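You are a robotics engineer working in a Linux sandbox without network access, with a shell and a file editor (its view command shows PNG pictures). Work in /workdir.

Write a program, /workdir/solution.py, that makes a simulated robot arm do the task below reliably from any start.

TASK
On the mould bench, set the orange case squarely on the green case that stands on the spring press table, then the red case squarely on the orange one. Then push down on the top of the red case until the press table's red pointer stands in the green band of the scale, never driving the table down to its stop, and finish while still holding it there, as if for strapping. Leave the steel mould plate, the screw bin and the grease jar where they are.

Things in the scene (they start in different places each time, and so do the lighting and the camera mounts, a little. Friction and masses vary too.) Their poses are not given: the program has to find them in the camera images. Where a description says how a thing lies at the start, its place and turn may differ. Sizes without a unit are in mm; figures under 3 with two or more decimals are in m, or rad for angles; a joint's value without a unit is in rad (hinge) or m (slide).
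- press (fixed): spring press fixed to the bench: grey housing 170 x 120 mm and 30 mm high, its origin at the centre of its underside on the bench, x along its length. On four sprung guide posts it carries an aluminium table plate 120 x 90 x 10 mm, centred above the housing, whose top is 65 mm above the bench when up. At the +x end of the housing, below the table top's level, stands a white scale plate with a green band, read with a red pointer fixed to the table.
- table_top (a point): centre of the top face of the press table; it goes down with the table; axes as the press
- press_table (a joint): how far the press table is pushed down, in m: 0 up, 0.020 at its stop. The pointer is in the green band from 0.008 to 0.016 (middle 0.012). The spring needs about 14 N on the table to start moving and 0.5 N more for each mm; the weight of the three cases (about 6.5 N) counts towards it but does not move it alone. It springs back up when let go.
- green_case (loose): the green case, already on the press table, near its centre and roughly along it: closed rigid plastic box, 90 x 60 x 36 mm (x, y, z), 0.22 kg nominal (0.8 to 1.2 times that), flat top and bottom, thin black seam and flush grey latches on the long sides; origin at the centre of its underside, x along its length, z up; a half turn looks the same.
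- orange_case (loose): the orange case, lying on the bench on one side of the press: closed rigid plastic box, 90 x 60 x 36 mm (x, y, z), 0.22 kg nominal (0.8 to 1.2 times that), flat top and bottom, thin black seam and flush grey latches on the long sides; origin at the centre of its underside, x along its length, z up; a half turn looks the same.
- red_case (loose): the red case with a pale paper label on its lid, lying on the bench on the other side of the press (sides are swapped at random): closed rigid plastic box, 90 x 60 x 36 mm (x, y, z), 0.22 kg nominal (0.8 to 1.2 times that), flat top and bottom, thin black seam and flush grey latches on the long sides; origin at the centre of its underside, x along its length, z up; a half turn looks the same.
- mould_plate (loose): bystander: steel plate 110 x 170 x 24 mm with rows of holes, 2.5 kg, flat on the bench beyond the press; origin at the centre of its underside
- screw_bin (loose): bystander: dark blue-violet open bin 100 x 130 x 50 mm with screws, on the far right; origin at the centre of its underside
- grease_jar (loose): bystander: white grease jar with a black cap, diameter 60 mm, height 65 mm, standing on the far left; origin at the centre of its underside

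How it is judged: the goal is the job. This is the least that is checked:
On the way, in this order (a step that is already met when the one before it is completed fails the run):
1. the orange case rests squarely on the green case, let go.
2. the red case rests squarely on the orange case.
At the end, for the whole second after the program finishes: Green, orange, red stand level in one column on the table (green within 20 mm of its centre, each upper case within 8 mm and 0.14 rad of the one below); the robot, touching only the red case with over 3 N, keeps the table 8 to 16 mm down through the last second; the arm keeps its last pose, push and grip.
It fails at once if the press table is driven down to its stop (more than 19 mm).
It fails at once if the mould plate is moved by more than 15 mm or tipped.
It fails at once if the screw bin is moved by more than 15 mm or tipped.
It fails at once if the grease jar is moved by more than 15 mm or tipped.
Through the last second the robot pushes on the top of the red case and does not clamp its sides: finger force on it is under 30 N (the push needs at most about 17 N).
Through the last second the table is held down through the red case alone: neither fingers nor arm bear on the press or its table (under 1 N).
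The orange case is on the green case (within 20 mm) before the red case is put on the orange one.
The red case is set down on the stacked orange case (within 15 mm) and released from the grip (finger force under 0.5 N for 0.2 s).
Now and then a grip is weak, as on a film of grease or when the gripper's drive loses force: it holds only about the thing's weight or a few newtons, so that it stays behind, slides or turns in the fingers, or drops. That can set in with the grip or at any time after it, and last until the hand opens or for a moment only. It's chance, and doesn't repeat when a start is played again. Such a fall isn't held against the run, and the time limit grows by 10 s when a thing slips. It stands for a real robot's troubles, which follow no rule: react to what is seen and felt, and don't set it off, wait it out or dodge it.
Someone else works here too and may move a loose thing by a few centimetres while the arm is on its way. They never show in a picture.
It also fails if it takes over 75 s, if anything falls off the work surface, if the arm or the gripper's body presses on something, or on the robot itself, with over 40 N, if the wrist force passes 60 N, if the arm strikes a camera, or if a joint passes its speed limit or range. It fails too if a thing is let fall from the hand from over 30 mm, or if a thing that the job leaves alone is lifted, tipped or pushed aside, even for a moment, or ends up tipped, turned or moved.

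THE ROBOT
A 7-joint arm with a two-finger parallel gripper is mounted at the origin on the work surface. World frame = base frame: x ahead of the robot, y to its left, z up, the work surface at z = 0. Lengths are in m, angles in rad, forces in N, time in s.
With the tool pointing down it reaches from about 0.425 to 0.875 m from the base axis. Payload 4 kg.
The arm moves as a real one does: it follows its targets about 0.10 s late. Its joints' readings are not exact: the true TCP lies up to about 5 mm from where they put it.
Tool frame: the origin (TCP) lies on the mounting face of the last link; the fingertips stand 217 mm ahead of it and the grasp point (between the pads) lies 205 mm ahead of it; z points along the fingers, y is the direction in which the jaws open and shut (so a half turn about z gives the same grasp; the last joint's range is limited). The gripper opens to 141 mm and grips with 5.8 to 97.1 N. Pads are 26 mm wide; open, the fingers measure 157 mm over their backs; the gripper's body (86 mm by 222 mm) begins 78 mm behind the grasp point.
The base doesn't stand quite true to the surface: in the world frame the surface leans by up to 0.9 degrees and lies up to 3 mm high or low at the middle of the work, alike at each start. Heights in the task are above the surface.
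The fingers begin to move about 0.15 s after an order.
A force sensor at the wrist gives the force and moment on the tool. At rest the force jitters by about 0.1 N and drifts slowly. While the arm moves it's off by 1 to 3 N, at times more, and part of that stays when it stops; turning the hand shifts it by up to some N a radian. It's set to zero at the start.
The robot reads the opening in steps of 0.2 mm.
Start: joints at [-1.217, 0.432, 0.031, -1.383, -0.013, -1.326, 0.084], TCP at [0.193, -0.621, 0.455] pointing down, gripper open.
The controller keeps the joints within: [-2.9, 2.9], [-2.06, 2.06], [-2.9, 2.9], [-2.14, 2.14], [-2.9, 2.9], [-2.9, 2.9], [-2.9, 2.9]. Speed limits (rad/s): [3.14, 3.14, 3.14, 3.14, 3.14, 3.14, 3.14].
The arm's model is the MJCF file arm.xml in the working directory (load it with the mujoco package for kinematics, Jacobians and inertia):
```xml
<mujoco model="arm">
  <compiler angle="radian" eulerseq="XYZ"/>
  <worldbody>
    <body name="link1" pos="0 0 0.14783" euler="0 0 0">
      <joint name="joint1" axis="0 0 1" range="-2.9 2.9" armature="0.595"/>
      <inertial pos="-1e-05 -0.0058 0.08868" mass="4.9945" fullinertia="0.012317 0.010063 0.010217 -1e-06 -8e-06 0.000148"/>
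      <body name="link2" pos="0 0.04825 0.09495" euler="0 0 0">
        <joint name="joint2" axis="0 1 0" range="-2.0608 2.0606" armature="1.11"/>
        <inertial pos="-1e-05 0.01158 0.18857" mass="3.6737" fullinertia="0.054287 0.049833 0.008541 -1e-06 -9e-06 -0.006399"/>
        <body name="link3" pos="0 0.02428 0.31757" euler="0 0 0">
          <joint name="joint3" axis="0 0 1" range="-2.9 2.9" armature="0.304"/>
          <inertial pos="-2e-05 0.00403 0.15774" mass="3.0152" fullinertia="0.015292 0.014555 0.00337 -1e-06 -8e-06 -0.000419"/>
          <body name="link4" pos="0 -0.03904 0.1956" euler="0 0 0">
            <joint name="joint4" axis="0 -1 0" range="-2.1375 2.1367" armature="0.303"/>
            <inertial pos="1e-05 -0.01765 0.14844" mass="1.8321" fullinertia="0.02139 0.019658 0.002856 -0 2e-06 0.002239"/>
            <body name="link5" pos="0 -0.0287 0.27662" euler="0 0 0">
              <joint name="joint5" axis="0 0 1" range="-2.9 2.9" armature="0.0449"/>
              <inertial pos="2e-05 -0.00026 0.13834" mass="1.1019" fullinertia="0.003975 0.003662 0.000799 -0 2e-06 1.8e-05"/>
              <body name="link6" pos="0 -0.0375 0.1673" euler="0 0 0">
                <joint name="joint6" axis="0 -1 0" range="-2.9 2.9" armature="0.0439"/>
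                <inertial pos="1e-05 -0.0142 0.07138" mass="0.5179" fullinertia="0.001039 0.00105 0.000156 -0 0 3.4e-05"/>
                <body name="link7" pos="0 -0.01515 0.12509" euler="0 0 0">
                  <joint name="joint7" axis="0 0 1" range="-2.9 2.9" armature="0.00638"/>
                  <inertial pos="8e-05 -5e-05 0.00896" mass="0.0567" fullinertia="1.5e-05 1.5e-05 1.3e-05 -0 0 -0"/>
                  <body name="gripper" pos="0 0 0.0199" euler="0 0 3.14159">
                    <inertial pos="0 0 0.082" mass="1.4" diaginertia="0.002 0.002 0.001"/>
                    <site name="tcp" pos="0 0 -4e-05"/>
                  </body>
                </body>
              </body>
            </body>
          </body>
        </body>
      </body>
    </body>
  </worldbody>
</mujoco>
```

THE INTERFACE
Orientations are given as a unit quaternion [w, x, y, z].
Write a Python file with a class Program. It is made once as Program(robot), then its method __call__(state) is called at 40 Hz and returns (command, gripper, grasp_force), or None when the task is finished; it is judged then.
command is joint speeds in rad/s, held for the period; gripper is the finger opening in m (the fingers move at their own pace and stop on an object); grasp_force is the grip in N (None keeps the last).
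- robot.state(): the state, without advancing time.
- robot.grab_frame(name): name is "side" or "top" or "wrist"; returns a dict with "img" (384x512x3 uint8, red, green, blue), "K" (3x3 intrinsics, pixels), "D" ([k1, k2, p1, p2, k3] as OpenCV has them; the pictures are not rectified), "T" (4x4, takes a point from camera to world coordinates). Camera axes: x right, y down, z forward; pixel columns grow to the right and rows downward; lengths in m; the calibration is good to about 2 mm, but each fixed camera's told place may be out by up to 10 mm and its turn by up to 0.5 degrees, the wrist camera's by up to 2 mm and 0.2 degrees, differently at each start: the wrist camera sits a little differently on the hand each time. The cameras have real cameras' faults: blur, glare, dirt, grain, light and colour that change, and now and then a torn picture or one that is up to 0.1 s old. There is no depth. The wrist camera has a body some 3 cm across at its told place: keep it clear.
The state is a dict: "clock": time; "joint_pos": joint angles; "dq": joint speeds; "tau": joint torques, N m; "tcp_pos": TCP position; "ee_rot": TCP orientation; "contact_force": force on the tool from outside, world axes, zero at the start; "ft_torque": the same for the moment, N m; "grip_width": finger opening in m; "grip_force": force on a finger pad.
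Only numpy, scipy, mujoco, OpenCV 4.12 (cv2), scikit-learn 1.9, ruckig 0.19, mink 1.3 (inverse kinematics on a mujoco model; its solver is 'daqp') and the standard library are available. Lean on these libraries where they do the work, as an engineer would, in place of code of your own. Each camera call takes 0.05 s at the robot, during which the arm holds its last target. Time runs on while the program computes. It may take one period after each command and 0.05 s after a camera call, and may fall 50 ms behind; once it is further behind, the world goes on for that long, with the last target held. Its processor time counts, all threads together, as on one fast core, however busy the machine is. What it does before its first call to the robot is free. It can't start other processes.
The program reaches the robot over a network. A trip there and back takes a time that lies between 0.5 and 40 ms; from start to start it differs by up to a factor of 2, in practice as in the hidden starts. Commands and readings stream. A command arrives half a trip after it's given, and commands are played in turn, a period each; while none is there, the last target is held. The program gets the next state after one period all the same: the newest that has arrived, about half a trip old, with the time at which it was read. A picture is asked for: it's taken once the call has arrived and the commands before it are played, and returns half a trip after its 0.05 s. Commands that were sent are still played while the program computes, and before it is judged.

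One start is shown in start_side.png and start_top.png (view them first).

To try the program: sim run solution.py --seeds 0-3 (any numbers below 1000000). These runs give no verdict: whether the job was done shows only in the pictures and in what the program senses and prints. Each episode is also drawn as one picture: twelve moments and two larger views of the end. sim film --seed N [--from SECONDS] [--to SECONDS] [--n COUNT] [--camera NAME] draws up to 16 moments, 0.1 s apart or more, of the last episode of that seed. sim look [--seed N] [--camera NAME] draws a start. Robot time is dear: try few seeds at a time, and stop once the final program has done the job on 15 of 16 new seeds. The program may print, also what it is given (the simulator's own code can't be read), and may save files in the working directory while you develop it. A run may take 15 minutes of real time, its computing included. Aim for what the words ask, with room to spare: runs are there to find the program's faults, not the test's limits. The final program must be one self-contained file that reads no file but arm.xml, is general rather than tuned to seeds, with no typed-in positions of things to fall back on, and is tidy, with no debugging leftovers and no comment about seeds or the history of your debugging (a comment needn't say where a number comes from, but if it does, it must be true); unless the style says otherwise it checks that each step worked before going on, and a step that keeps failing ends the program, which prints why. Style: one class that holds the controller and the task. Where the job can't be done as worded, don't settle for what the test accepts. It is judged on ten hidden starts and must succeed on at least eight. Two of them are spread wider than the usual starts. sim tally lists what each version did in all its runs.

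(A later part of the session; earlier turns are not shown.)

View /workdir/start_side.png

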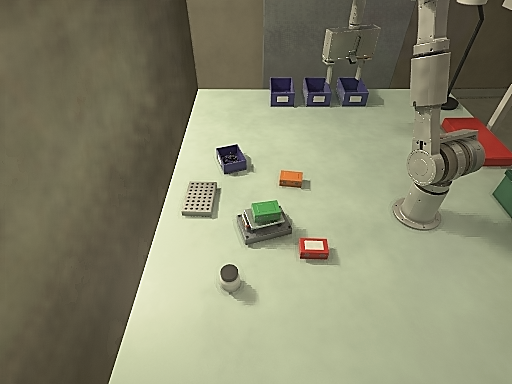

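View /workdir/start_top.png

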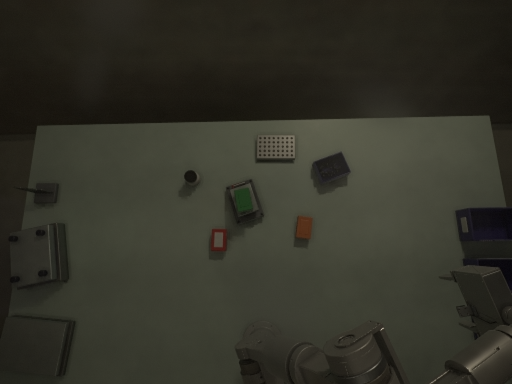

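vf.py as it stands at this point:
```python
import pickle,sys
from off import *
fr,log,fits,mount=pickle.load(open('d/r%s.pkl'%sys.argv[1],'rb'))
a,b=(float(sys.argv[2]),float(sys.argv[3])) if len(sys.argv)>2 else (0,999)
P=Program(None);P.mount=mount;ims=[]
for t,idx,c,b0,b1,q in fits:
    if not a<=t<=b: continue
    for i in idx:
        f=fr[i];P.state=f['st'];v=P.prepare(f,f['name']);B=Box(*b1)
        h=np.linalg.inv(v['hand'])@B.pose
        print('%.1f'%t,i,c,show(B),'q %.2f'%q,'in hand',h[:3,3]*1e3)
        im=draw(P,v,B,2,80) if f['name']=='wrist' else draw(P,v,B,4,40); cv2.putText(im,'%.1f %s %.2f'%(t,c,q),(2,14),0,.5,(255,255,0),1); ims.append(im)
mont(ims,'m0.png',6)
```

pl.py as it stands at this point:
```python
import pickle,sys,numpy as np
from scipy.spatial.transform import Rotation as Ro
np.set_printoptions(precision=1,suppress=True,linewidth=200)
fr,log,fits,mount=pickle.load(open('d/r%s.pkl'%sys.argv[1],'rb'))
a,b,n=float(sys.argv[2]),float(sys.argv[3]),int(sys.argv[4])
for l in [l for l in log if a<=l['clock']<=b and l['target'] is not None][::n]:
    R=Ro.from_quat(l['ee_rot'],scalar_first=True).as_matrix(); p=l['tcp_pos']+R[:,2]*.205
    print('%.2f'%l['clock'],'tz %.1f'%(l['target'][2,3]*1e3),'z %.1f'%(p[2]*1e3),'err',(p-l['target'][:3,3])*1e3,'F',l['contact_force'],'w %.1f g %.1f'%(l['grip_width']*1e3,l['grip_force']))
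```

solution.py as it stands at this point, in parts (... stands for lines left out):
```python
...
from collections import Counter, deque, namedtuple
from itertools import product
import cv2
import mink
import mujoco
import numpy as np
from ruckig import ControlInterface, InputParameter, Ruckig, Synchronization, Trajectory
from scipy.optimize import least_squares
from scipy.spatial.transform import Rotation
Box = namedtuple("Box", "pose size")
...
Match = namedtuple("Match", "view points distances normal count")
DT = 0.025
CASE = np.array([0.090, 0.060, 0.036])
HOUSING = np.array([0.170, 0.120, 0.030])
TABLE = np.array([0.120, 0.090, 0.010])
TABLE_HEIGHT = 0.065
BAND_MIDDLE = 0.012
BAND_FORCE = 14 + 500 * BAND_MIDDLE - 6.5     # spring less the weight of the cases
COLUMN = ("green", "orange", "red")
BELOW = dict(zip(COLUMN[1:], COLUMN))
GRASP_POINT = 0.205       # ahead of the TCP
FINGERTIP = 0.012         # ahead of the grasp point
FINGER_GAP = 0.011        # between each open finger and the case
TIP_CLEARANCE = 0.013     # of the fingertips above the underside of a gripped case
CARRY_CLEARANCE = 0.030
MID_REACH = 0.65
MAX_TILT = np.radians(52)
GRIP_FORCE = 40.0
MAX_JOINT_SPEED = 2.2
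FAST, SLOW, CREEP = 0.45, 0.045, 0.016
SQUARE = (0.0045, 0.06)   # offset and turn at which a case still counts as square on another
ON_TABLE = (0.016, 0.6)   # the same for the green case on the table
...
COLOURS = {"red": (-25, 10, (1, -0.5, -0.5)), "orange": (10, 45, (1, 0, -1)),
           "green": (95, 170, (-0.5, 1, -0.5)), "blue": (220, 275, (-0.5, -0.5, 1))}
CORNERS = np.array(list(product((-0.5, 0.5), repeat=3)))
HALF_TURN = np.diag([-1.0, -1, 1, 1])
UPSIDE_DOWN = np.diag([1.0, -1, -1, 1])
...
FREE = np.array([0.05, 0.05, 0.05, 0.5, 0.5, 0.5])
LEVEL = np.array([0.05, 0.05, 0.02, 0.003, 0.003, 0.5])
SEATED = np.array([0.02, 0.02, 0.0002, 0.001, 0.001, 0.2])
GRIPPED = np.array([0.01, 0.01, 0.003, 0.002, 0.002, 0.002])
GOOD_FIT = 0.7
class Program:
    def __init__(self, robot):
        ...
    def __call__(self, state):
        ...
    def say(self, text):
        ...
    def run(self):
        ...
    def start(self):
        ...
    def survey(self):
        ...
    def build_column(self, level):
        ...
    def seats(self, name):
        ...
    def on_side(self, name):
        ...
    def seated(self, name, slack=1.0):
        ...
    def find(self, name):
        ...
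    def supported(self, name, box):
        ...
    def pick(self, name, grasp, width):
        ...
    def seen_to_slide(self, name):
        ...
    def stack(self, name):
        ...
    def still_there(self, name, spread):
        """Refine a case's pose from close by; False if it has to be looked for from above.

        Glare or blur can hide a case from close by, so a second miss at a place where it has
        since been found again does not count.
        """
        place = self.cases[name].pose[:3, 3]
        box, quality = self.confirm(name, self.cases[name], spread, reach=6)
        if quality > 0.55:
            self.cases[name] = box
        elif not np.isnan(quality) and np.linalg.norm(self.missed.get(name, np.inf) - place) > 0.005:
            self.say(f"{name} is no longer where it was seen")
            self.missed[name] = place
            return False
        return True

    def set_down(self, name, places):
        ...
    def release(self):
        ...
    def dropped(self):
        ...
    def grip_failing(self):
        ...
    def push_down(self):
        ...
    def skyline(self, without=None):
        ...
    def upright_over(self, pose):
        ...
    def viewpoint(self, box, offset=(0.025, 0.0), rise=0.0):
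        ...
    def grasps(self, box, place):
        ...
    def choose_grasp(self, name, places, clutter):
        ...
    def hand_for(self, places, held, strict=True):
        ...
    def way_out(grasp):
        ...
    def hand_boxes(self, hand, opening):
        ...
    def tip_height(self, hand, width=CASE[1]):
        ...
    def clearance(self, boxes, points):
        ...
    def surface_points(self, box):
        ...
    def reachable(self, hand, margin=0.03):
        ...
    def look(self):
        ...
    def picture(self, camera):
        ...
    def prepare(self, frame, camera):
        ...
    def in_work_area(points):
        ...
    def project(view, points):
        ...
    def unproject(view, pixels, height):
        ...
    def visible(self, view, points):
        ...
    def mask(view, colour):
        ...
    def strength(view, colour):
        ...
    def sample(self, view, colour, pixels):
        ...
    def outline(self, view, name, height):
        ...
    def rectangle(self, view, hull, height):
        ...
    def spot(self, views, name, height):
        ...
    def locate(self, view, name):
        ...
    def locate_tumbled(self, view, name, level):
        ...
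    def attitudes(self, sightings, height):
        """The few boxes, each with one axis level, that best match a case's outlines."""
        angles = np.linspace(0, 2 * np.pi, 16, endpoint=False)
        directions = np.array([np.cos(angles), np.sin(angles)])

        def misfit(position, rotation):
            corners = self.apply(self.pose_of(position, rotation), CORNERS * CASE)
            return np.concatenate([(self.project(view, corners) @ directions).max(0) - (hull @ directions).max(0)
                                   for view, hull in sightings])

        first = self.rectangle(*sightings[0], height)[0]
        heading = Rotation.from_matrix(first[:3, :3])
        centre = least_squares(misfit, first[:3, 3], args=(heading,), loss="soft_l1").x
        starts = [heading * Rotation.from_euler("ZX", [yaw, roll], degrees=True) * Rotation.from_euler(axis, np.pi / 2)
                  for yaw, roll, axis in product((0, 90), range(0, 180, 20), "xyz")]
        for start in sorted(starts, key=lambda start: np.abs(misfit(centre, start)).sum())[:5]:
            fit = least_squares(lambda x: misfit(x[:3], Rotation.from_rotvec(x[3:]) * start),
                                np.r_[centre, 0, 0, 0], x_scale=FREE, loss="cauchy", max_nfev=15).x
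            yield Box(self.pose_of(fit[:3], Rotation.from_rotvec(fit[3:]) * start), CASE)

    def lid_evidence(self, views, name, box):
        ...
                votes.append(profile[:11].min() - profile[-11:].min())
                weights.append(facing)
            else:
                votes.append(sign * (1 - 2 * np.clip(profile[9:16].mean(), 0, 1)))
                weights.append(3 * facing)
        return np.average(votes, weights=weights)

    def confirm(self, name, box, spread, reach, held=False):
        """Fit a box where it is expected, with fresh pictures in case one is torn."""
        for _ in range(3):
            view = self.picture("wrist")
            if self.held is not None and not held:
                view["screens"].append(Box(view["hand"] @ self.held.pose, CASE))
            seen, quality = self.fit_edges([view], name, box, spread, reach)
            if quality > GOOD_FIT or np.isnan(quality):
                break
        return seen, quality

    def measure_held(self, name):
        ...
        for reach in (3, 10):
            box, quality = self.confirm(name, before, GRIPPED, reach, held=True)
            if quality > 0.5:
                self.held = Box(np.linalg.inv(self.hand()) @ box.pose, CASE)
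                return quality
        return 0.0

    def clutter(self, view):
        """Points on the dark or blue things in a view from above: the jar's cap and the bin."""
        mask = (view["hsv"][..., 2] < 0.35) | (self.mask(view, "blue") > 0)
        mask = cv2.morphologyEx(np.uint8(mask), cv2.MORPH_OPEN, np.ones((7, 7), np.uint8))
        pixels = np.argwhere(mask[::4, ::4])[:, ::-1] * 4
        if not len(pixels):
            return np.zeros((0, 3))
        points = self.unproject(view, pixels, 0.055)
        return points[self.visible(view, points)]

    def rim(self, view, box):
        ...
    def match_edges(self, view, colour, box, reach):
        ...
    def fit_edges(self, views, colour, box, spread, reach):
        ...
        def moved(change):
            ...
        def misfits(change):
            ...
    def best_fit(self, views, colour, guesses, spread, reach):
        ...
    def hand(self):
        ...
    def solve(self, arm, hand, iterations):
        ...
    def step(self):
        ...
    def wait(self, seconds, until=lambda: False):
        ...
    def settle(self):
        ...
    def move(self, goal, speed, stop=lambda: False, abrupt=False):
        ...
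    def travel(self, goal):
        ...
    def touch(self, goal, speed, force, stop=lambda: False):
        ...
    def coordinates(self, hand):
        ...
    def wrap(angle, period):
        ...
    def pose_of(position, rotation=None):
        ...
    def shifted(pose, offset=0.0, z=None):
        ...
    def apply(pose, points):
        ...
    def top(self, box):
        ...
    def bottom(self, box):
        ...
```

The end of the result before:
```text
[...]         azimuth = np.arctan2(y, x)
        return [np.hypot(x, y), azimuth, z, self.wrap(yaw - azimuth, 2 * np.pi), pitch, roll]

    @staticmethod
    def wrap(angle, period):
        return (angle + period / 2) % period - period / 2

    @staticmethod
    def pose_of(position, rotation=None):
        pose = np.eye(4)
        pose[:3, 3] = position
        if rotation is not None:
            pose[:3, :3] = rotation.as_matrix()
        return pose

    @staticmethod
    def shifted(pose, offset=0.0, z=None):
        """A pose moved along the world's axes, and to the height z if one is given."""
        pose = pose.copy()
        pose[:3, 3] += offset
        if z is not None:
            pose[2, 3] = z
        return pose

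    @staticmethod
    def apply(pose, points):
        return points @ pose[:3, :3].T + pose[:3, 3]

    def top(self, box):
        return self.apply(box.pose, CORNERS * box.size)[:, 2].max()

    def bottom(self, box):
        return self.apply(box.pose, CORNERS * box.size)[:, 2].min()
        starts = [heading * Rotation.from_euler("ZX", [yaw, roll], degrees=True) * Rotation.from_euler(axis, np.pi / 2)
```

```bash
cd /workdir; python - <<'E'
s=open('solution.py').read()
a='''        starts = [heading * Rotation.from_euler("ZX", [yaw, roll], degrees=True) * Rotation.from_euler(axis, np.pi / 2)
'''
assert a in s
s=s.replace(a,'''        starts = [heading * Rotation.from_euler("ZX", [yaw, roll], degrees=True)
                  * Rotation.from_euler(axis, np.pi / 2)
''')
open('solution.py','w').write(s)
E
cat > fz.py <<'E'
from solution import *
P=Program(None); P.step=lambda:0; rng=np.random.default_rng(0); err=0; far=0
def rp(): 
    r,t=rng.uniform(.4,.8),rng.uniform(-1,1)
    return P.pose_of([r*np.cos(t),r*np.sin(t),rng.uniform(0,.3)],Rotation.from_euler('ZYX',[t+rng.uniform(-2,2),rng.normal()*10.**rng.integers(-8,0),np.pi+rng.normal()*10.**rng.integers(-8,0)]))
P.target=rp()
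for i in range(12000):
    k=i%4
    g=rp() if k==0 else P.shifted(P.target,[0,0,rng.normal()*10.**rng.integers(-6,0)]) if k==1 else P.target.copy() if k==2 else P.shifted(P.target,rng.normal(size=3)*10.**rng.integers(-9,-1))
    n=[rng.integers(0,60)]
    def stop(): n[0]-=1; return n[0]<0
    try: c=sum(1 for _ in P.move(g,FAST,stop)); far=max(far,c)
    except Exception as e: err+=1; print(k,type(e),str(e)[:100]) if err<5 else 0
print('errors',err,far)
E
python fz.py
```

```text
errors 0 79
```

```bash
cd /workdir; sim run solution.py --seeds 100-107
```

```text
seed 100: ran (36.89 s, 0.55 s of it while the program computed)
  peaks (forces smoothed over 0.04 s; joint_speed as a share of its limit): {'wrist_N': 14.06, 'joint_speed': 0.34}
  printed:
      4.0 s  green is on its seat: 5.9 mm, 0.099 rad
     12.8 s  green is on its seat: 5.6 mm, 0.096 rad
     17.5 s  orange is on its seat: 0.4 mm, 0.005 rad
     26.0 s  orange is on its seat: 0.8 mm, 0.002 rad
     30.7 s  red is on its seat: 0.8 mm, 0.000 rad
     35.5 s  the table is held 11.7 mm down with 14.0 N
seed 101: ran (36.02 s, 0.6 s of it while the program computed)
  peaks (forces smoothed over 0.04 s; joint_speed as a share of its limit): {'wrist_N': 13.45, 'joint_speed': 0.53}
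  printed:
      4.2 s  green is on its seat: 5.8 mm, 0.040 rad
     13.2 s  green is on its seat: 5.5 mm, 0.032 rad
     17.8 s  orange is on its seat: 0.3 mm, 0.002 rad
     25.8 s  orange is on its seat: 0.5 mm, 0.003 rad
     30.3 s  red is on its seat: 0.7 mm, 0.001 rad
     34.7 s  the table is held 11.8 mm down with 13.4 N
seed 102: ran (35.8 s, 0.56 s of it while the program computed)
  peaks (forces smoothed over 0.04 s; joint_speed as a share of its limit): {'wrist_N': 13.16, 'joint_speed': 0.38}; upsets: ['orange_case was moved 26 mm at 2.8 s']
  printed:
      4.0 s  green is on its seat: 6.0 mm, 0.017 rad
     11.8 s  green is on its seat: 6.0 mm, 0.017 rad
     16.5 s  orange is on its seat: 0.7 mm, 0.000 rad
     25.5 s  orange is on its seat: 0.8 mm, 0.015 rad
     29.9 s  red is on its seat: 0.3 mm, 0.002 rad
     34.4 s  the table is held 11.9 mm down with 13.2 N
seed 103: ran (36.89 s, 0.53 s of it while the program computed)
  peaks (forces smoothed over 0.04 s; joint_speed as a share of its limit): {'wrist_N': 14.01, 'joint_speed': 0.36}; upsets: ['orange_case was moved 18 mm at 4.9 s']
  printed:
      3.6 s  green is on its seat: 6.3 mm, 0.037 rad
     13.0 s  green is on its seat: 6.1 mm, 0.040 rad
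     17.8 s  orange is on its seat: 0.6 mm, 0.002 rad
     26.0 s  orange is on its seat: 0.7 mm, 0.015 rad
     30.8 s  red is on its seat: 0.9 mm, 0.002 rad
     35.5 s  the table is held 11.8 mm down with 13.8 N
seed 104: ran (37.83 s, 0.57 s of it while the program computed)
  peaks (forces smoothed over 0.04 s; joint_speed as a share of its limit): {'wrist_N': 12.72, 'joint_speed': 0.31}
  printed:
      4.6 s  green is on its seat: 3.3 mm, 0.020 rad
     14.4 s  green is on its seat: 2.9 mm, 0.020 rad
     19.1 s  orange is on its seat: 0.4 mm, 0.001 rad
     27.3 s  orange is on its seat: 0.7 mm, 0.001 rad
     31.9 s  red is on its seat: 0.7 mm, 0.001 rad
     36.5 s  the table is held 11.8 mm down with 12.6 N
seed 105: ran (37.27 s, 0.54 s of it while the program computed)
  peaks (forces smoothed over 0.04 s; joint_speed as a share of its limit): {'wrist_N': 13.41, 'joint_speed': 0.33}; upsets: ['orange_case was moved 29 mm at 5.2 s']
  printed:
      4.4 s  green is on its seat: 3.8 mm, 0.011 rad
     13.2 s  green is on its seat: 3.9 mm, 0.005 rad
     18.0 s  orange is on its seat: 0.3 mm, 0.005 rad
     26.9 s  orange is on its seat: 0.6 mm, 0.007 rad
     31.5 s  red is on its seat: 0.4 mm, 0.004 rad
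     35.9 s  the table is held 11.8 mm down with 13.4 N
seed 106: ran (36.66 s, 0.62 s of it while the program computed)
  peaks (forces smoothed over 0.04 s; joint_speed as a share of its limit): {'wrist_N': 13.5, 'joint_speed': 0.59}
  printed:
      4.0 s  green is on its seat: 7.1 mm, 0.072 rad
     13.2 s  green is on its seat: 7.3 mm, 0.068 rad
     17.8 s  orange is on its seat: 1.7 mm, 0.001 rad
     26.2 s  orange is on its seat: 0.9 mm, 0.012 rad
     30.8 s  red is on its seat: 0.8 mm, 0.003 rad
     35.3 s  the table is held 11.6 mm down with 13.4 N
seed 107: ran (37.98 s, 0.62 s of it while the program computed)
  peaks (forces smoothed over 0.04 s; joint_speed as a share of its limit): {'wrist_N': 13.88, 'joint_speed': 0.55}
  printed:
      4.5 s  green is on its seat: 5.1 mm, 0.118 rad
     14.5 s  green is on its seat: 5.7 mm, 0.121 rad
     19.1 s  orange is on its seat: 0.5 mm, 0.001 rad
     27.1 s  orange is on its seat: 0.6 mm, 0.008 rad
     32.1 s  red is on its seat: 2.7 mm, 0.001 rad
     36.6 s  the table is held 11.8 mm down with 13.7 N
seed 100 drawn, picture: /workdir/pics/film_60_100.png
seed 101 drawn, picture: /workdir/pics/film_60_101.png
seed 102 drawn, picture: /workdir/pics/film_60_102.png
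seed 103 drawn, picture: /workdir/pics/film_60_103.png
seed 104 drawn, picture: /workdir/pics/film_60_104.png
seed 105 drawn, picture: /workdir/pics/film_60_105.png
seed 106 drawn, picture: /workdir/pics/film_60_106.png
seed 107 drawn, picture: /workdir/pics/film_60_107.png
8 run
```

```bash
cd /workdir; cat > scn2.py <<'E'

SCN=open('scn.txt').read().split()
Dev=Program
class Program(Dev):
    fake=False; done=False; bias=False
    def __call__(s,st):
        if s.fake and s.opening>0.01: s.fake=False
        if s.fake: st=dict(st,grip_width=0.0,grip_force=0.0)
        r=super().__call__(st)
        if r is not None and (s.fake or s.bias): r=(r[0],0.085,r[2])
        return r
    def stack(s,name):
        if SCN[0]=='drop' and name==SCN[1] and not s.done:
            s.done=True
            g=s.hand_for(s.seats(name),s.held.pose)@s.pose_of([-.02,.012,0],Rotation.from_euler('z',.3))
            yield from s.move(s.shifted(g,z=s.target[2,3]),FAST); yield from s.move(s.shifted(g,[0,0,.02]),FAST); yield from s.settle()
            s.bias=True; yield from s.wait(.5); s.bias=False; s.fake=True
            yield from s.move(s.shifted(g,[0,0,.04]),FAST)
        if SCN[0]=='base' and name=='orange' and not s.done:
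            p=s.seats(name)[0]@s.pose_of([.004,.014,0]); yield from s.set_down(name,[p,p@HALF_TURN]); s.stacked.add(name); return True
        return (yield from super().stack(name))
    def seated(s,name,slack=1.):
        if SCN[0]=='base' and name=='orange' and not s.done:
            s.done=True; s.cases[name]=Box(s.seats(name)[0],CASE)
        return super().seated(name,slack)
E
python mkdev.py scn2.py; echo drop red > scn.txt; sim run dev.py --seeds 27;  echo drop orange > scn.txt; sim run dev.py --seeds 28; echo base > scn.txt; sim run dev.py --seeds 29
```

```text
seed 27: ran (63.9 s, 0.68 s of it while the program computed)
  peaks (forces smoothed over 0.04 s; joint_speed as a share of its limit): {'wrist_N': 14.14, 'joint_speed': 0.6}; upsets: ['orange_case was moved 32 mm at 5.1 s']
  printed:
      3.8 s  green is on its seat: 8.0 mm, 0.075 rad
      6.1 s    [grasp [ 0.58  0.82  0.02  1.14 -0.    0.  ] w 0.06 case [0.392 0.421 0.012] lid [0. 0. 1.] in-case [0.    0.    0.007] cpu 0.05]
     10.3 s  orange is slipping from the grip
     15.7 s    [grasp [ 0.58  0.82  0.02  1.15 -0.    0.  ] w 0.06 case [0.394 0.421 0.011] lid [ 0. -0.  1.] in-case [0.    0.    0.007] cpu 0.05]
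     23.2 s  green is on its seat: 7.7 mm, 0.071 rad
     27.9 s  orange is on its seat: 0.4 mm, 0.001 rad
     29.4 s    [grasp [ 0.7  -0.43  0.02  1.26  0.    0.  ] w 0.06 case [ 0.635 -0.288  0.009] lid [0. 0. 1.] in-case [0.    0.    0.007] cpu 0.04]
     37.5 s  red fell from the hand
     42.6 s    [lid 0.740]
     42.6 s    [grasp [ 0.47 -0.3   0.16 -0.2  -0.   -0.  ] w 0.06 case [ 0.445 -0.136  0.151] lid [-0.  0.  1.] in-case [-0.    -0.     0.007] cpu 0.03]
     47.7 s  orange is on its seat: 0.4 mm, 0.003 rad
     52.4 s  red is on its seat: 0.3 mm, 0.001 rad
     56.7 s  the table is held 11.8 mm down with 14.2 N
     58.2 s  red is on its seat: 0.5 mm, 0.003 rad
     62.4 s  the table is held 11.8 mm down with 14.2 N
    key 03437184
seed 27 drawn, picture: /workdir/pics/film_61_27.png
1 run
seed 28: ran (55.13 s, 0.84 s of it while the program computed)
  peaks (forces smoothed over 0.04 s; joint_speed as a share of its limit): {'wrist_N': 12.31, 'joint_speed': 0.55}
  printed:
      4.5 s  green is on its seat: 6.0 mm, 0.109 rad
      6.4 s    [grasp [ 0.58  0.41  0.02 -0.47 -0.    0.  ] w 0.06 case [0.529 0.23  0.01 ] lid [-0. -0.  1.] in-case [-0.     0.     0.007] cpu 0.03]
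     14.2 s  orange fell from the hand
     19.1 s    [lid 0.367]
     19.1 s    [grasp [ 0.62  0.08  0.12 -0.59 -0.    0.  ] w 0.06 case [0.623 0.047 0.114] lid [-0. -0.  1.] in-case [-0.     0.     0.007] cpu 0.03]
     24.3 s  green is on its seat: 6.2 mm, 0.101 rad
     29.0 s  orange is on its seat: 0.3 mm, 0.002 rad
     30.9 s    [grasp [ 0.64 -0.54  0.02 -1.5  -0.   -0.  ] w 0.06 case [ 0.548 -0.326  0.009] lid [0. 0. 1.] in-case [-0.     0.     0.007] cpu 0.03]
     34.5 s  red is slipping from the grip
     37.6 s    [grasp [ 0.64 -0.54  0.02 -1.5  -0.   -0.  ] w 0.06 case [ 0.549 -0.326  0.009] lid [0. 0. 1.] in-case [-0.     0.     0.007] cpu 0.04]
     44.4 s  orange is on its seat: 0.4 mm, 0.009 rad
     49.0 s  red is on its seat: 0.2 mm, 0.005 rad
     53.6 s  the table is held 11.7 mm down with 12.3 N
    key 03607860
seed 28 drawn, picture: /workdir/pics/film_62_28.png
1 run
seed 29: ran (60.08 s, 0.73 s of it while the program computed)
  peaks (forces smoothed over 0.04 s; joint_speed as a share of its limit): {'wrist_N': 13.76, 'joint_speed': 0.43}
  printed:
      3.7 s  green is on its seat: 6.7 mm, 0.023 rad
      6.0 s    [grasp [0.47 0.73 0.02 1.04 0.   0.  ] w 0.06 case [0.355 0.306 0.015] lid [0. 0. 1.] in-case [ 0.012 -0.     0.007] cpu 0.05]
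     16.7 s  orange is on its seat: 0.0 mm, 0.000 rad
     18.7 s    [grasp [ 0.66 -0.27  0.02  0.44  0.   -0.  ] w 0.06 case [ 0.634 -0.178  0.012] lid [0. 0. 1.] in-case [0.    0.    0.007] cpu 0.04]
     24.9 s  orange is no longer where it was seen
     32.3 s  orange is off its seat: 13.3 mm, 0.006 rad
     32.3 s    [grasp [ 0.45 -0.29  0.12  0.11 -0.    0.  ] w 0.06 case [ 0.434 -0.129  0.115] lid [-0. -0.  1.] in-case [-0.     0.     0.007] cpu 0.04]
     37.1 s  green is on its seat: 7.4 mm, 0.022 rad
     41.9 s  orange is on its seat: 0.4 mm, 0.002 rad
     43.2 s    [grasp [ 0.66 -0.27  0.02  0.44  0.   -0.  ] w 0.06 case [ 0.634 -0.178  0.012] lid [0. 0. 1.] in-case [0.    0.    0.007] cpu 0.04]
     49.4 s  orange is on its seat: 0.6 mm, 0.004 rad
     54.2 s  red is on its seat: 0.5 mm, 0.001 rad
     58.6 s  the table is held 11.9 mm down with 13.6 N
    key 03688004
seed 29 drawn, picture: /workdir/pics/film_63_29.png
1 run
```

```bash
cd /workdir; python vf.py 03437184 8 11; cp m0.png m1.png; python pl.py 03437184 8.6 11 6;  python vf.py 03437184 52 64; python - <<'E'
import cv2,numpy as np
cv2.imwrite('m0.png',np.vstack([cv2.imread('m1.png'),cv2.imread('m0.png')]))
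E
```

View /workdir/m0.png

```text
9.5 5 orange [393.1 421.7  13. ] rpy [  0.1   0.  112.6] q 1.00 in hand [1.2 0.9 5.8]
8.61 tz 23.8 z 29.3 err [-0.1  0.1  5.4] F [-2.8  1.2 -0.1] w 81.9 g 0.0
8.76 tz 18.9 z 22.5 err [-0.1  0.   3.6] F [-2.8  1.2  0.2] w 81.9 g 0.0
8.91 tz 18.9 z 18.8 err [-0.2 -0.2 -0.1] F [-3.   1.  -0.2] w 81.9 g 0.0
9.06 tz 18.9 z 18.8 err [-0.  -0.  -0.1] F [-3.2  1.  -0.1] w 81.9 g 0.0
9.21 tz 18.9 z 18.8 err [-0.  -0.  -0.1] F [-3.   1.  -0.1] w 79.6 g 0.0
9.36 tz 18.9 z 18.8 err [-0.3 -0.2 -0.1] F [-3.5  1.1  0.2] w 60.8 g 0.0
9.57 tz 19.1 z 18.8 err [-0.3 -0.3 -0.3] F [-3.5  1.   0. ] w 59.9 g 40.0
9.72 tz 31.7 z 18.8 err [ -0.3  -0.3 -12.9] F [-3.2  1.1  0.1] w 59.9 g 40.0
9.88 tz 71.3 z 32.5 err [ -4.2  -5.4 -38.8] F [-3.6 -0.3 -4.8] w 59.9 g 40.0
10.03 tz 119.2 z 75.2 err [ -1.8  -2.8 -44.1] F [-2.1  1.8 -1.8] w 59.9 g 16.8
10.18 tz 145.7 z 120.9 err [ -0.9  -1.4 -24.9] F [-3.2  1.5 -0.6] w 59.9 g 40.0
10.32 tz 149.1 z 143.3 err [-0.7 -1.1 -5.8] F [-2.4  0.7 -1. ] w 59.9 g 40.0
10.47 tz 149.0 z 146.5 err [-0.6 -1.  -2.5] F [-3.1  1.  -2.2] w 59.9 g 40.0
10.62 tz 140.3 z 147.1 err [-0.6 -0.9  6.9] F [-2.7  1.1 -2.2] w 59.9 g 40.0
10.78 tz 106.5 z 139.3 err [ 2.   2.4 32.8] F [-2.5  1.8  1. ] w 59.9 g 40.0
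10.93 tz 68.7 z 103.7 err [ 2.   2.5 35. ] F [-3.1  1.5 -1.6] w 59.9 g 40.0
52.4 25 red [ 469.4 -127.2  150. ] rpy [ -0.   -0.  169.2] q 0.99 in hand [48.7  0.5 58. ]
52.4 25 red [ 469.4 -127.2  150. ] rpy [ -0.   -0.  169.1] q 0.99 in hand [48.7  0.5 58. ]
52.4 25 red [ 469.4 -127.2  150. ] rpy [  0.    0.  -10.9] q 0.99 in hand [48.7  0.5 58. ]
56.7 26 red [ 474.4 -128.6  138.2] rpy [ -0.   -0.  169.3] q 0.92 in hand [ 5.3  0.5 33.2]
58.2 27 red [ 479.4 -129.1  149.5] rpy [ -0.   -0.  169.3] q 0.30 in hand [59.3  0.8 58.7]
58.2 27 red [ 469.2 -127.2  149.8] rpy [ -0.   -0.  169.2] q 1.00 in hand [48.9  0.7 58.3]
58.2 27 red [ 469.2 -127.2  149.8] rpy [  0.    0.  -10.8] q 1.00 in hand [48.9  0.7 58.3]
62.4 28 red [ 469.1 -127.6  138. ] rpy [ -0.   -0.  169.4] q 0.95 in hand [ 0.   0.6 33.5]
```

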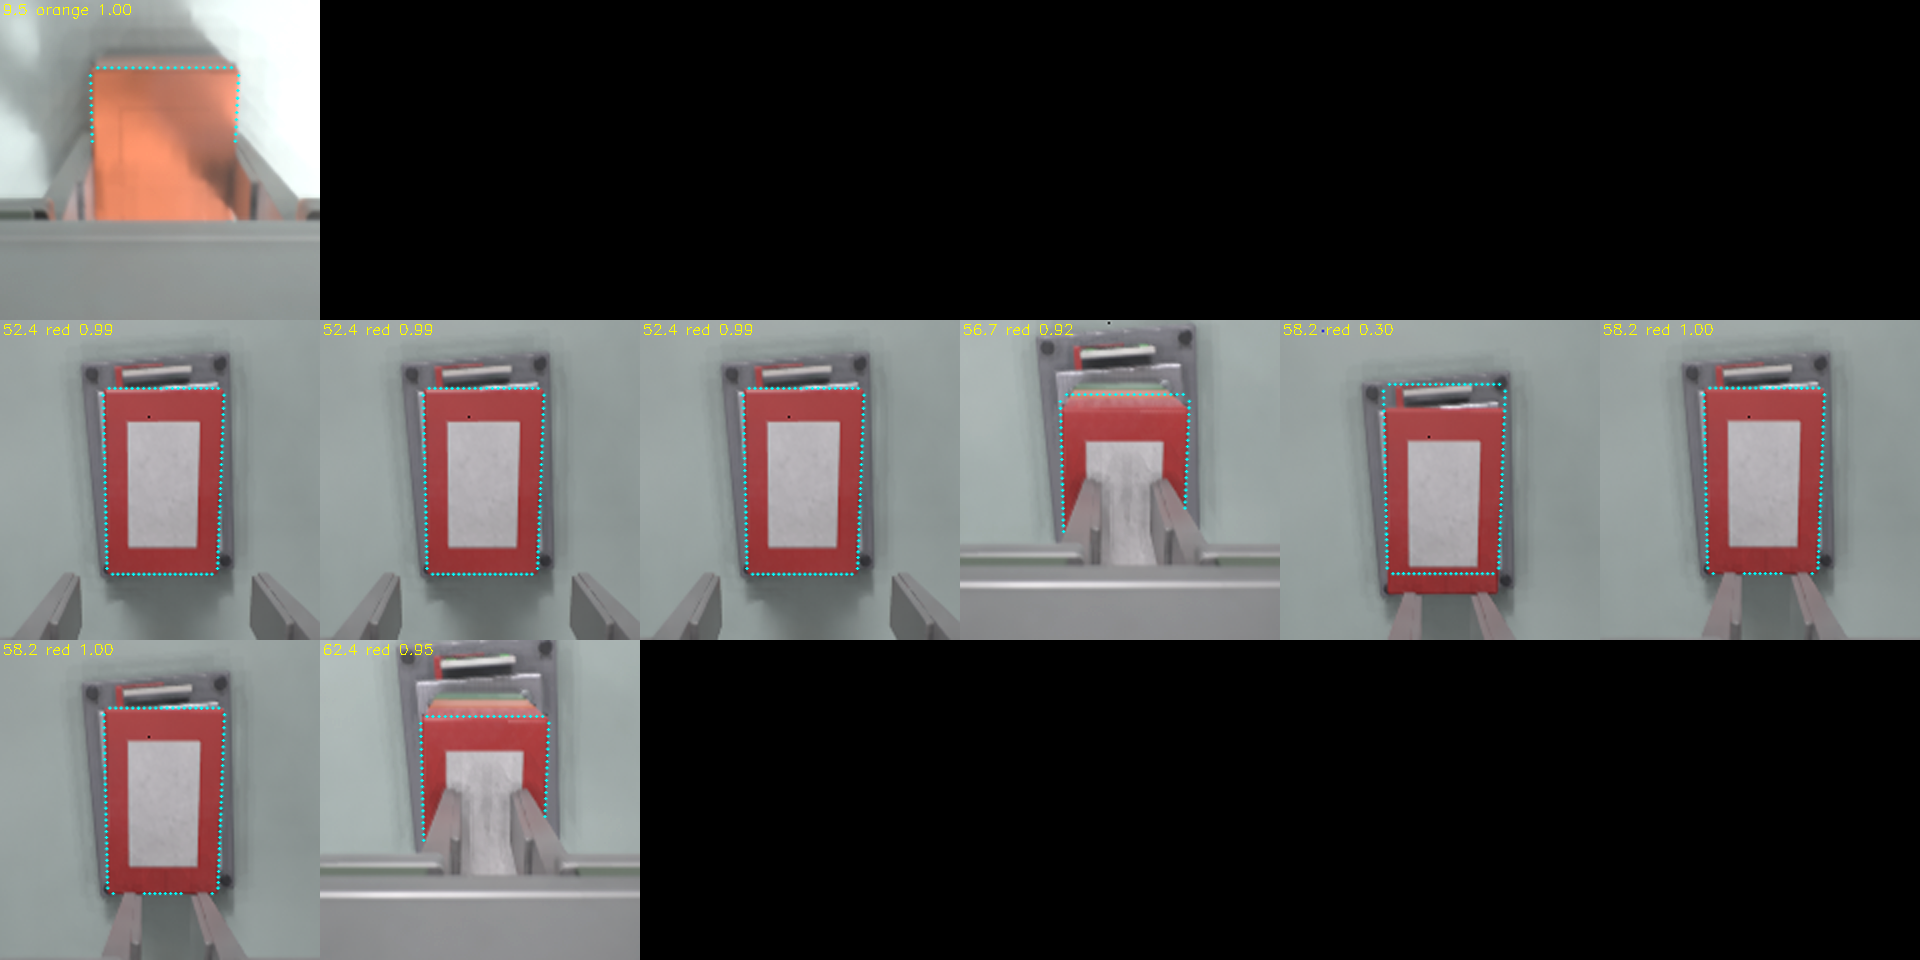

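```bash
cd /workdir; python - <<'E'
s=open('solution.py').read()
def rep(a,b):
    global s
    assert s.count(a)==1,(a,s.count(a)); s=s.replace(a,b)
i=s.index('    def confirm('); j=s.index('    def clutter(')
s=s[:i]+'''    def confirm(self, name, box, spread, held=False):
        """Fit a box where it is expected, with fresh pictures in case one is torn.

        A wide search can take a case's bottom edge for its top edge, so it is the last resort.
        """
        best = (box, 0.0)
        for reach in (3, 3, 8):
            view = self.picture("wrist")
            if self.held is not None and not held:
                view["screens"].append(Box(view["hand"] @ self.held.pose, CASE))
            seen, quality = self.fit_edges([view], name, box, spread, reach)
            if quality > GOOD_FIT or np.isnan(quality):
                return seen, quality
            best = max(best, (seen, quality), key=lambda fit: fit[1])
        return best

    def measure_held(self, name):
        """Update the held case's pose in the hand; returns the fit's quality, or zero if it is lost."""
        box, quality = self.confirm(name, Box(self.hand() @ self.held.pose, CASE), GRIPPED, held=True)
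        if not quality > 0.5:
            return 0.0
        self.held = Box(np.linalg.inv(self.hand()) @ box.pose, CASE)
        return quality

'''+s[j:]
rep("self.confirm(name, self.cases[name], spread, reach=6)","self.confirm(name, self.cases[name], spread)")
open('solution.py','w').write(s)
E
sim run solution.py --seeds 200-207 | grep -v "green is on"
```

```text
seed 200: ran (39.36 s, 0.57 s of it while the program computed)
  peaks (forces smoothed over 0.04 s; joint_speed as a share of its limit): {'wrist_N': 14.31, 'joint_speed': 0.59}
  printed:
     20.8 s  orange is on its seat: 1.4 mm, 0.005 rad
     29.4 s  orange is on its seat: 1.4 mm, 0.002 rad
     33.7 s  red is on its seat: 0.4 mm, 0.003 rad
     38.0 s  the table is held 11.8 mm down with 13.8 N
seed 201: ran (37.89 s, 0.57 s of it while the program computed)
  peaks (forces smoothed over 0.04 s; joint_speed as a share of its limit): {'wrist_N': 14.31, 'joint_speed': 0.3}
  printed:
     17.5 s  orange is on its seat: 0.7 mm, 0.004 rad
     27.1 s  orange is on its seat: 0.1 mm, 0.000 rad
     31.8 s  red is on its seat: 0.7 mm, 0.002 rad
     36.5 s  the table is held 11.8 mm down with 14.2 N
seed 202: ran (35.71 s, 0.57 s of it while the program computed)
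  peaks (forces smoothed over 0.04 s; joint_speed as a share of its limit): {'wrist_N': 12.88, 'joint_speed': 0.55}
  printed:
     17.8 s  orange is on its seat: 0.7 mm, 0.000 rad
     25.8 s  orange is on its seat: 0.5 mm, 0.012 rad
     30.1 s  red is on its seat: 0.4 mm, 0.001 rad
     34.3 s  the table is held 11.8 mm down with 12.8 N
seed 203: ran (38.37 s, 0.62 s of it while the program computed)
  peaks (forces smoothed over 0.04 s; joint_speed as a share of its limit): {'wrist_N': 12.91, 'joint_speed': 0.58}; upsets: ['orange_case was moved 23 mm at 5.4 s']
  printed:
     18.5 s  orange is on its seat: 0.7 mm, 0.005 rad
     27.6 s  orange is on its seat: 1.3 mm, 0.009 rad
     32.5 s  red is on its seat: 2.8 mm, 0.002 rad
     37.0 s  the table is held 11.8 mm down with 12.9 N
seed 204: ran (37.72 s, 0.55 s of it while the program computed)
  peaks (forces smoothed over 0.04 s; joint_speed as a share of its limit): {'wrist_N': 13.12, 'joint_speed': 0.59}
  printed:
     17.6 s  orange is on its seat: 0.6 mm, 0.004 rad
     27.2 s  orange is on its seat: 0.2 mm, 0.004 rad
     31.8 s  red is on its seat: 0.4 mm, 0.002 rad
     36.4 s  the table is held 11.8 mm down with 13.0 N
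seed 205: ran (36.82 s, 0.62 s of it while the program computed)
  peaks (forces smoothed over 0.04 s; joint_speed as a share of its limit): {'wrist_N': 14.51, 'joint_speed': 0.58}; upsets: ['orange_case was moved 21 mm at 5.1 s']
  printed:
     17.6 s  orange is on its seat: 0.6 mm, 0.001 rad
     25.7 s  orange is on its seat: 0.2 mm, 0.002 rad
     30.6 s  red is on its seat: 0.4 mm, 0.001 rad
     35.5 s  the table is held 11.7 mm down with 14.4 N
seed 206: ran (36.77 s, 0.56 s of it while the program computed)
  peaks (forces smoothed over 0.04 s; joint_speed as a share of its limit): {'wrist_N': 13.09, 'joint_speed': 0.5}; upsets: ['orange_case was moved 22 mm at 5.4 s']
  printed:
     17.2 s  orange is on its seat: 0.7 mm, 0.000 rad
     26.3 s  orange is on its seat: 1.1 mm, 0.024 rad
     30.9 s  red is on its seat: 0.4 mm, 0.002 rad
     35.4 s  the table is held 11.8 mm down with 13.2 N
seed 207: ran (36.08 s, 0.62 s of it while the program computed)
  peaks (forces smoothed over 0.04 s; joint_speed as a share of its limit): {'wrist_N': 14.18, 'joint_speed': 0.6}; upsets: ['orange_case was moved 16 mm at 5.1 s']
  printed:
     17.2 s  orange is on its seat: 0.6 mm, 0.007 rad
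     25.6 s  orange is on its seat: 0.9 mm, 0.032 rad
     30.4 s  red is on its seat: 0.4 mm, 0.002 rad
     34.7 s  the table is held 11.8 mm down with 13.9 N
seed 200 drawn, picture: /workdir/pics/film_71_200.png
seed 201 drawn, picture: /workdir/pics/film_71_201.png
seed 202 drawn, picture: /workdir/pics/film_71_202.png
seed 203 drawn, picture: /workdir/pics/film_71_203.png
seed 204 drawn, picture: /workdir/pics/film_71_204.png
seed 205 drawn, picture: /workdir/pics/film_71_205.png
seed 206 drawn, picture: /workdir/pics/film_71_206.png
seed 207 drawn, picture: /workdir/pics/film_71_207.png
8 run
```

```bash
cd /workdir; sim run solution.py --seeds 208-215 | grep -v "green is on"; python - <<'E'
import cv2,glob,numpy as np
ims=[]
for s in range(200,216):
    im=cv2.imread(sorted(glob.glob('pics/film_*_%d.png'%s))[-1])
    a=cv2.resize(im[520:640,990:1140],(300,240),interpolation=cv2.INTER_CUBIC); b=im[760:1000,200:410].copy()
    t=np.hstack([a,b]); t=cv2.convertScaleAbs(t,alpha=140/np.median(t)); cv2.putText(t,str(s),(4,16),0,.6,(0,255,255),2); ims.append(t)
cv2.imwrite('m0.png',np.vstack([np.hstack(ims[i:i+4]) for i in range(0,16,4)]))
E
```

View /workdir/m0.png

```text
seed 208: ran (47.44 s, 0.8 s of it while the program computed)
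  peaks (forces smoothed over 0.04 s; joint_speed as a share of its limit): {'wrist_N': 12.81, 'joint_speed': 0.62}
  printed:
     17.9 s  orange is on its seat: 0.4 mm, 0.001 rad
     23.9 s  red is slipping from the grip
     35.8 s  orange is on its seat: 1.1 mm, 0.011 rad
     41.5 s  red is on its seat: 2.6 mm, 0.004 rad
     46.1 s  the table is held 11.7 mm down with 12.6 N
seed 209: ran (37.44 s, 0.56 s of it while the program computed)
  peaks (forces smoothed over 0.04 s; joint_speed as a share of its limit): {'wrist_N': 12.78, 'joint_speed': 0.6}
  printed:
     18.5 s  orange is on its seat: 0.9 mm, 0.003 rad
     26.9 s  orange is on its seat: 0.3 mm, 0.008 rad
     31.4 s  red is on its seat: 0.5 mm, 0.002 rad
     36.1 s  the table is held 11.8 mm down with 12.7 N
seed 210: ran (36.44 s, 0.56 s of it while the program computed)
  peaks (forces smoothed over 0.04 s; joint_speed as a share of its limit): {'wrist_N': 14.38, 'joint_speed': 0.59}; upsets: ['orange_case was moved 23 mm at 1.4 s']
  printed:
     17.2 s  orange is on its seat: 0.8 mm, 0.002 rad
     25.8 s  orange is on its seat: 0.2 mm, 0.009 rad
     30.8 s  red is on its seat: 1.9 mm, 0.001 rad
     35.1 s  the table is held 11.7 mm down with 14.3 N
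seed 211: ran (37.03 s, 0.55 s of it while the program computed)
  peaks (forces smoothed over 0.04 s; joint_speed as a share of its limit): {'wrist_N': 13.2, 'joint_speed': 0.59}; upsets: ['orange_case was moved 22 mm at 5.4 s']
  printed:
     17.7 s  orange is on its seat: 0.8 mm, 0.002 rad
     26.7 s  orange is on its seat: 1.0 mm, 0.013 rad
     31.4 s  red is on its seat: 1.1 mm, 0.002 rad
     35.7 s  the table is held 11.7 mm down with 13.2 N
seed 212: ran (38.06 s, 0.51 s of it while the program computed)
  peaks (forces smoothed over 0.04 s; joint_speed as a share of its limit): {'wrist_N': 13.63, 'joint_speed': 0.33}
  printed:
     18.5 s  orange is on its seat: 0.4 mm, 0.001 rad
     27.3 s  orange is on its seat: 0.3 mm, 0.004 rad
     32.3 s  red is on its seat: 0.3 mm, 0.000 rad
     36.7 s  the table is held 11.8 mm down with 13.6 N
seed 213: ran (37.42 s, 0.57 s of it while the program computed)
  peaks (forces smoothed over 0.04 s; joint_speed as a share of its limit): {'wrist_N': 13.57, 'joint_speed': 0.33}
  printed:
     17.3 s  orange is on its seat: 0.5 mm, 0.002 rad
     26.8 s  orange is on its seat: 0.5 mm, 0.008 rad
     31.5 s  red is on its seat: 0.3 mm, 0.003 rad
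     36.0 s  the table is held 11.8 mm down with 13.3 N
seed 214: ran (36.32 s, 0.53 s of it while the program computed)
  peaks (forces smoothed over 0.04 s; joint_speed as a share of its limit): {'wrist_N': 12.5, 'joint_speed': 0.34}; upsets: ['orange_case was moved 24 mm at 5.0 s']
  printed:
     17.6 s  orange is on its seat: 0.4 mm, 0.002 rad
     25.7 s  orange is on its seat: 0.2 mm, 0.000 rad
     30.5 s  red is on its seat: 0.2 mm, 0.005 rad
     35.0 s  the table is held 11.8 mm down with 12.4 N
seed 215: ran (37.28 s, 0.56 s of it while the program computed)
  peaks (forces smoothed over 0.04 s; joint_speed as a share of its limit): {'wrist_N': 13.36, 'joint_speed': 0.48}; upsets: ['orange_case was moved 25 mm at 1.3 s']
  printed:
     17.5 s  orange is on its seat: 2.5 mm, 0.001 rad
     26.6 s  orange is on its seat: 2.4 mm, 0.006 rad
     31.5 s  red is on its seat: 0.4 mm, 0.000 rad
     35.9 s  the table is held 11.7 mm down with 13.3 N
seed 208 drawn, picture: /workdir/pics/film_79_208.png
seed 209 drawn, picture: /workdir/pics/film_79_209.png
seed 210 drawn, picture: /workdir/pics/film_79_210.png
seed 211 drawn, picture: /workdir/pics/film_79_211.png
seed 212 drawn, picture: /workdir/pics/film_79_212.png
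seed 213 drawn, picture: /workdir/pics/film_79_213.png
seed 214 drawn, picture: /workdir/pics/film_79_214.png
seed 215 drawn, picture: /workdir/pics/film_79_215.png
8 run
```

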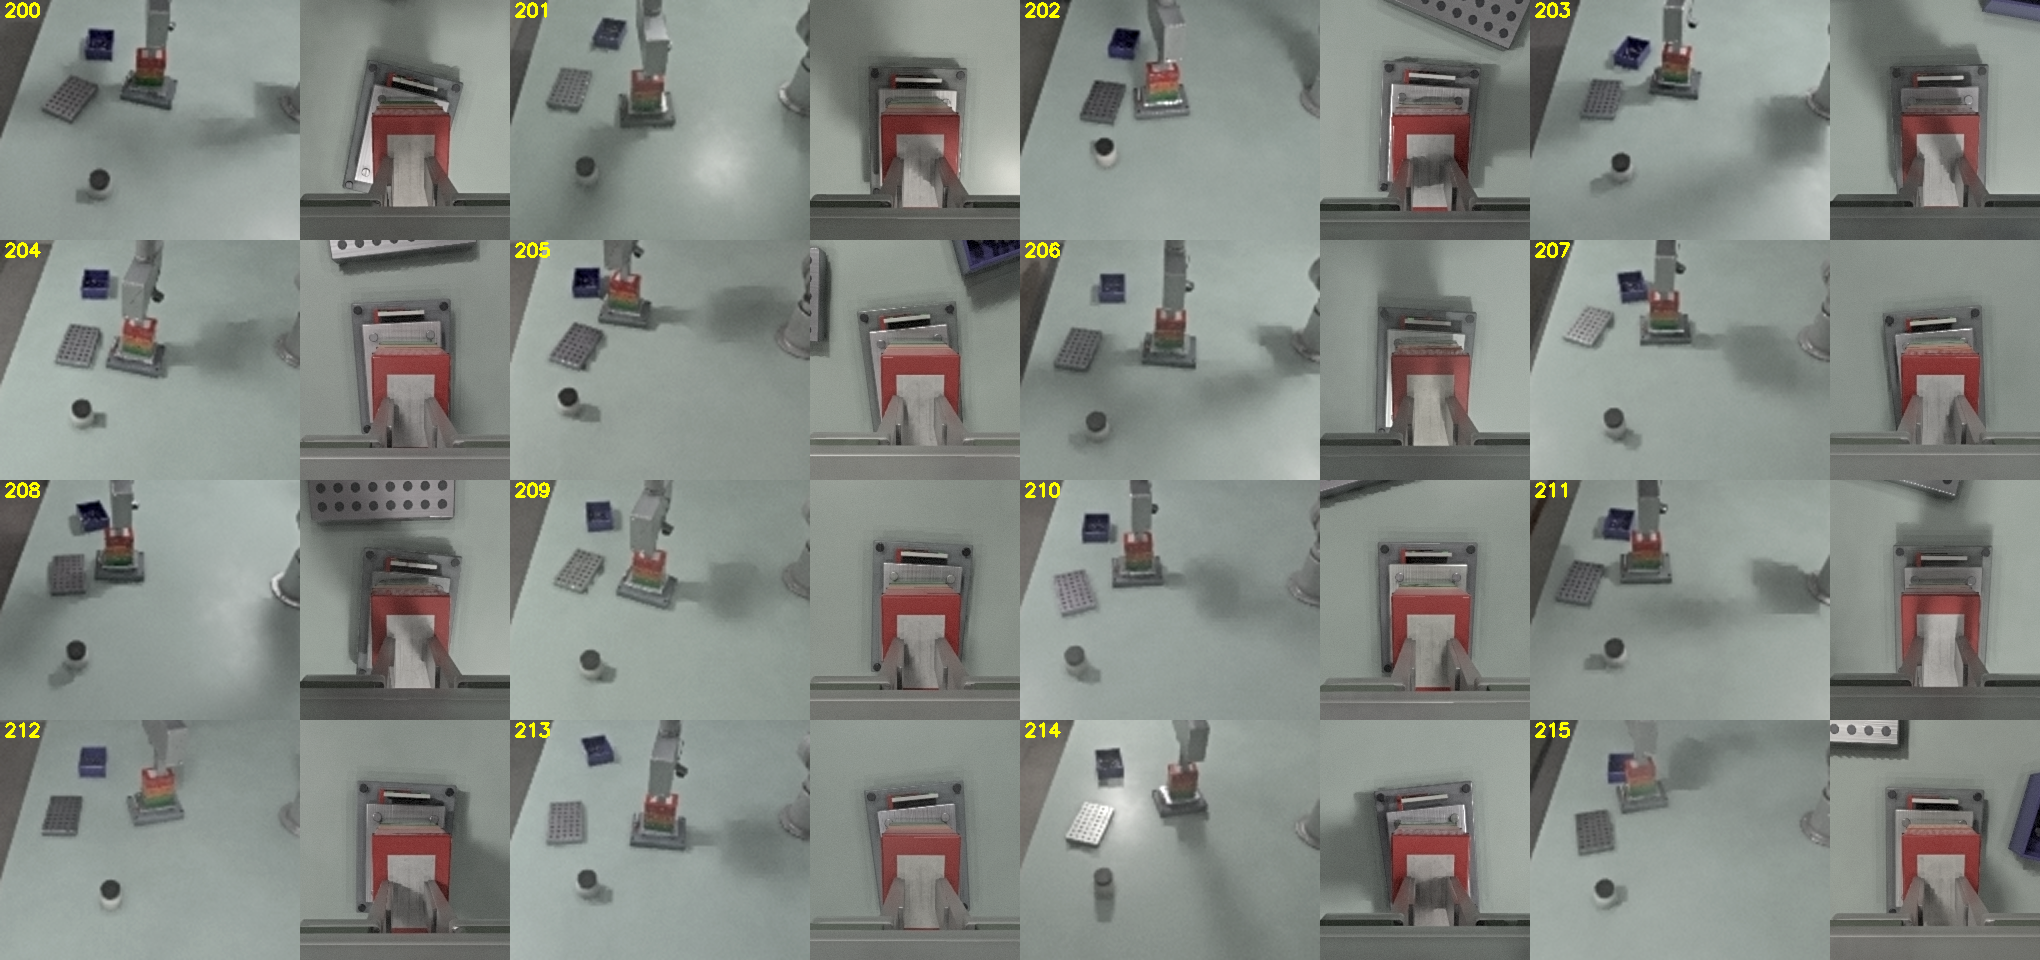

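```bash
cd /workdir; sim tally | tail -40; mkdir -p /tmp/dev; mv a.py b.py c.py e.py fz.py off.py vf.py pl.py mont.py mkdev.py dev.py scn*.* probe.py p1.py v1.py m?.png o.txt d old __pycache__ /tmp/dev 2>/dev/null; ls; grep -n -i "seed\|pickle\|open(" solution.py; wc -l solution.py
```

```text
versions 1-3: 15 runs
version 4, dev.py: 2 runs, on seeds 0-1; peak wrist force 11 N, highest fall 0 mm, largest shift of a thing to be left alone 0 mm
version 5, dev.py: 8 runs, on seeds 2-9; peak wrist force 53 N, highest fall 0 mm, largest shift of a thing to be left alone 0 mm
version 6, dev.py: 6 runs, on seeds 6,10-14; peak wrist force 14 N, highest fall 0 mm, largest shift of a thing to be left alone 0 mm
version 7, dev.py: 4 runs, on seeds 15-18; peak wrist force 7 N, highest fall 2 mm, largest shift of a thing to be left alone 0 mm
version 8, dev.py: 4 runs, on seeds 15-16,19-20; peak wrist force 7 N, highest fall 3 mm, largest shift of a thing to be left alone 0 mm
version 9, dev.py: 7 runs, on seeds 15,19,21-25; peak wrist force 15 N, highest fall 4 mm, largest shift of a thing to be left alone 0 mm
version 10, dev.py: 2 runs, on seeds 15,19; peak wrist force 5 N, highest fall 0 mm, largest shift of a thing to be left alone 0 mm
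version 11, dev.py: 1 runs, on seeds 19; peak wrist force 8 N, highest fall 4 mm, largest shift of a thing to be left alone 0 mm
version 12, dev.py: 3 runs, on seeds 15,19,26; peak wrist force 10 N, highest fall 4 mm, largest shift of a thing to be left alone 0 mm
version 13, solution.py: 8 runs, on seeds 100-107; peak wrist force 14 N, highest fall 0 mm, largest shift of a thing to be left alone 0 mm
version 14, dev.py: 3 runs, on seeds 27-29; peak wrist force 14 N, highest fall 6 mm, largest shift of a thing to be left alone 0 mm
version 15, solution.py as it stands: 16 runs, on seeds 200-215; peak wrist force 14 N, highest fall 0 mm, largest shift of a thing to be left alone 0 mm
arm.xml
pics
solution.py
start_side.png
start_top.png
908 solution.py
```

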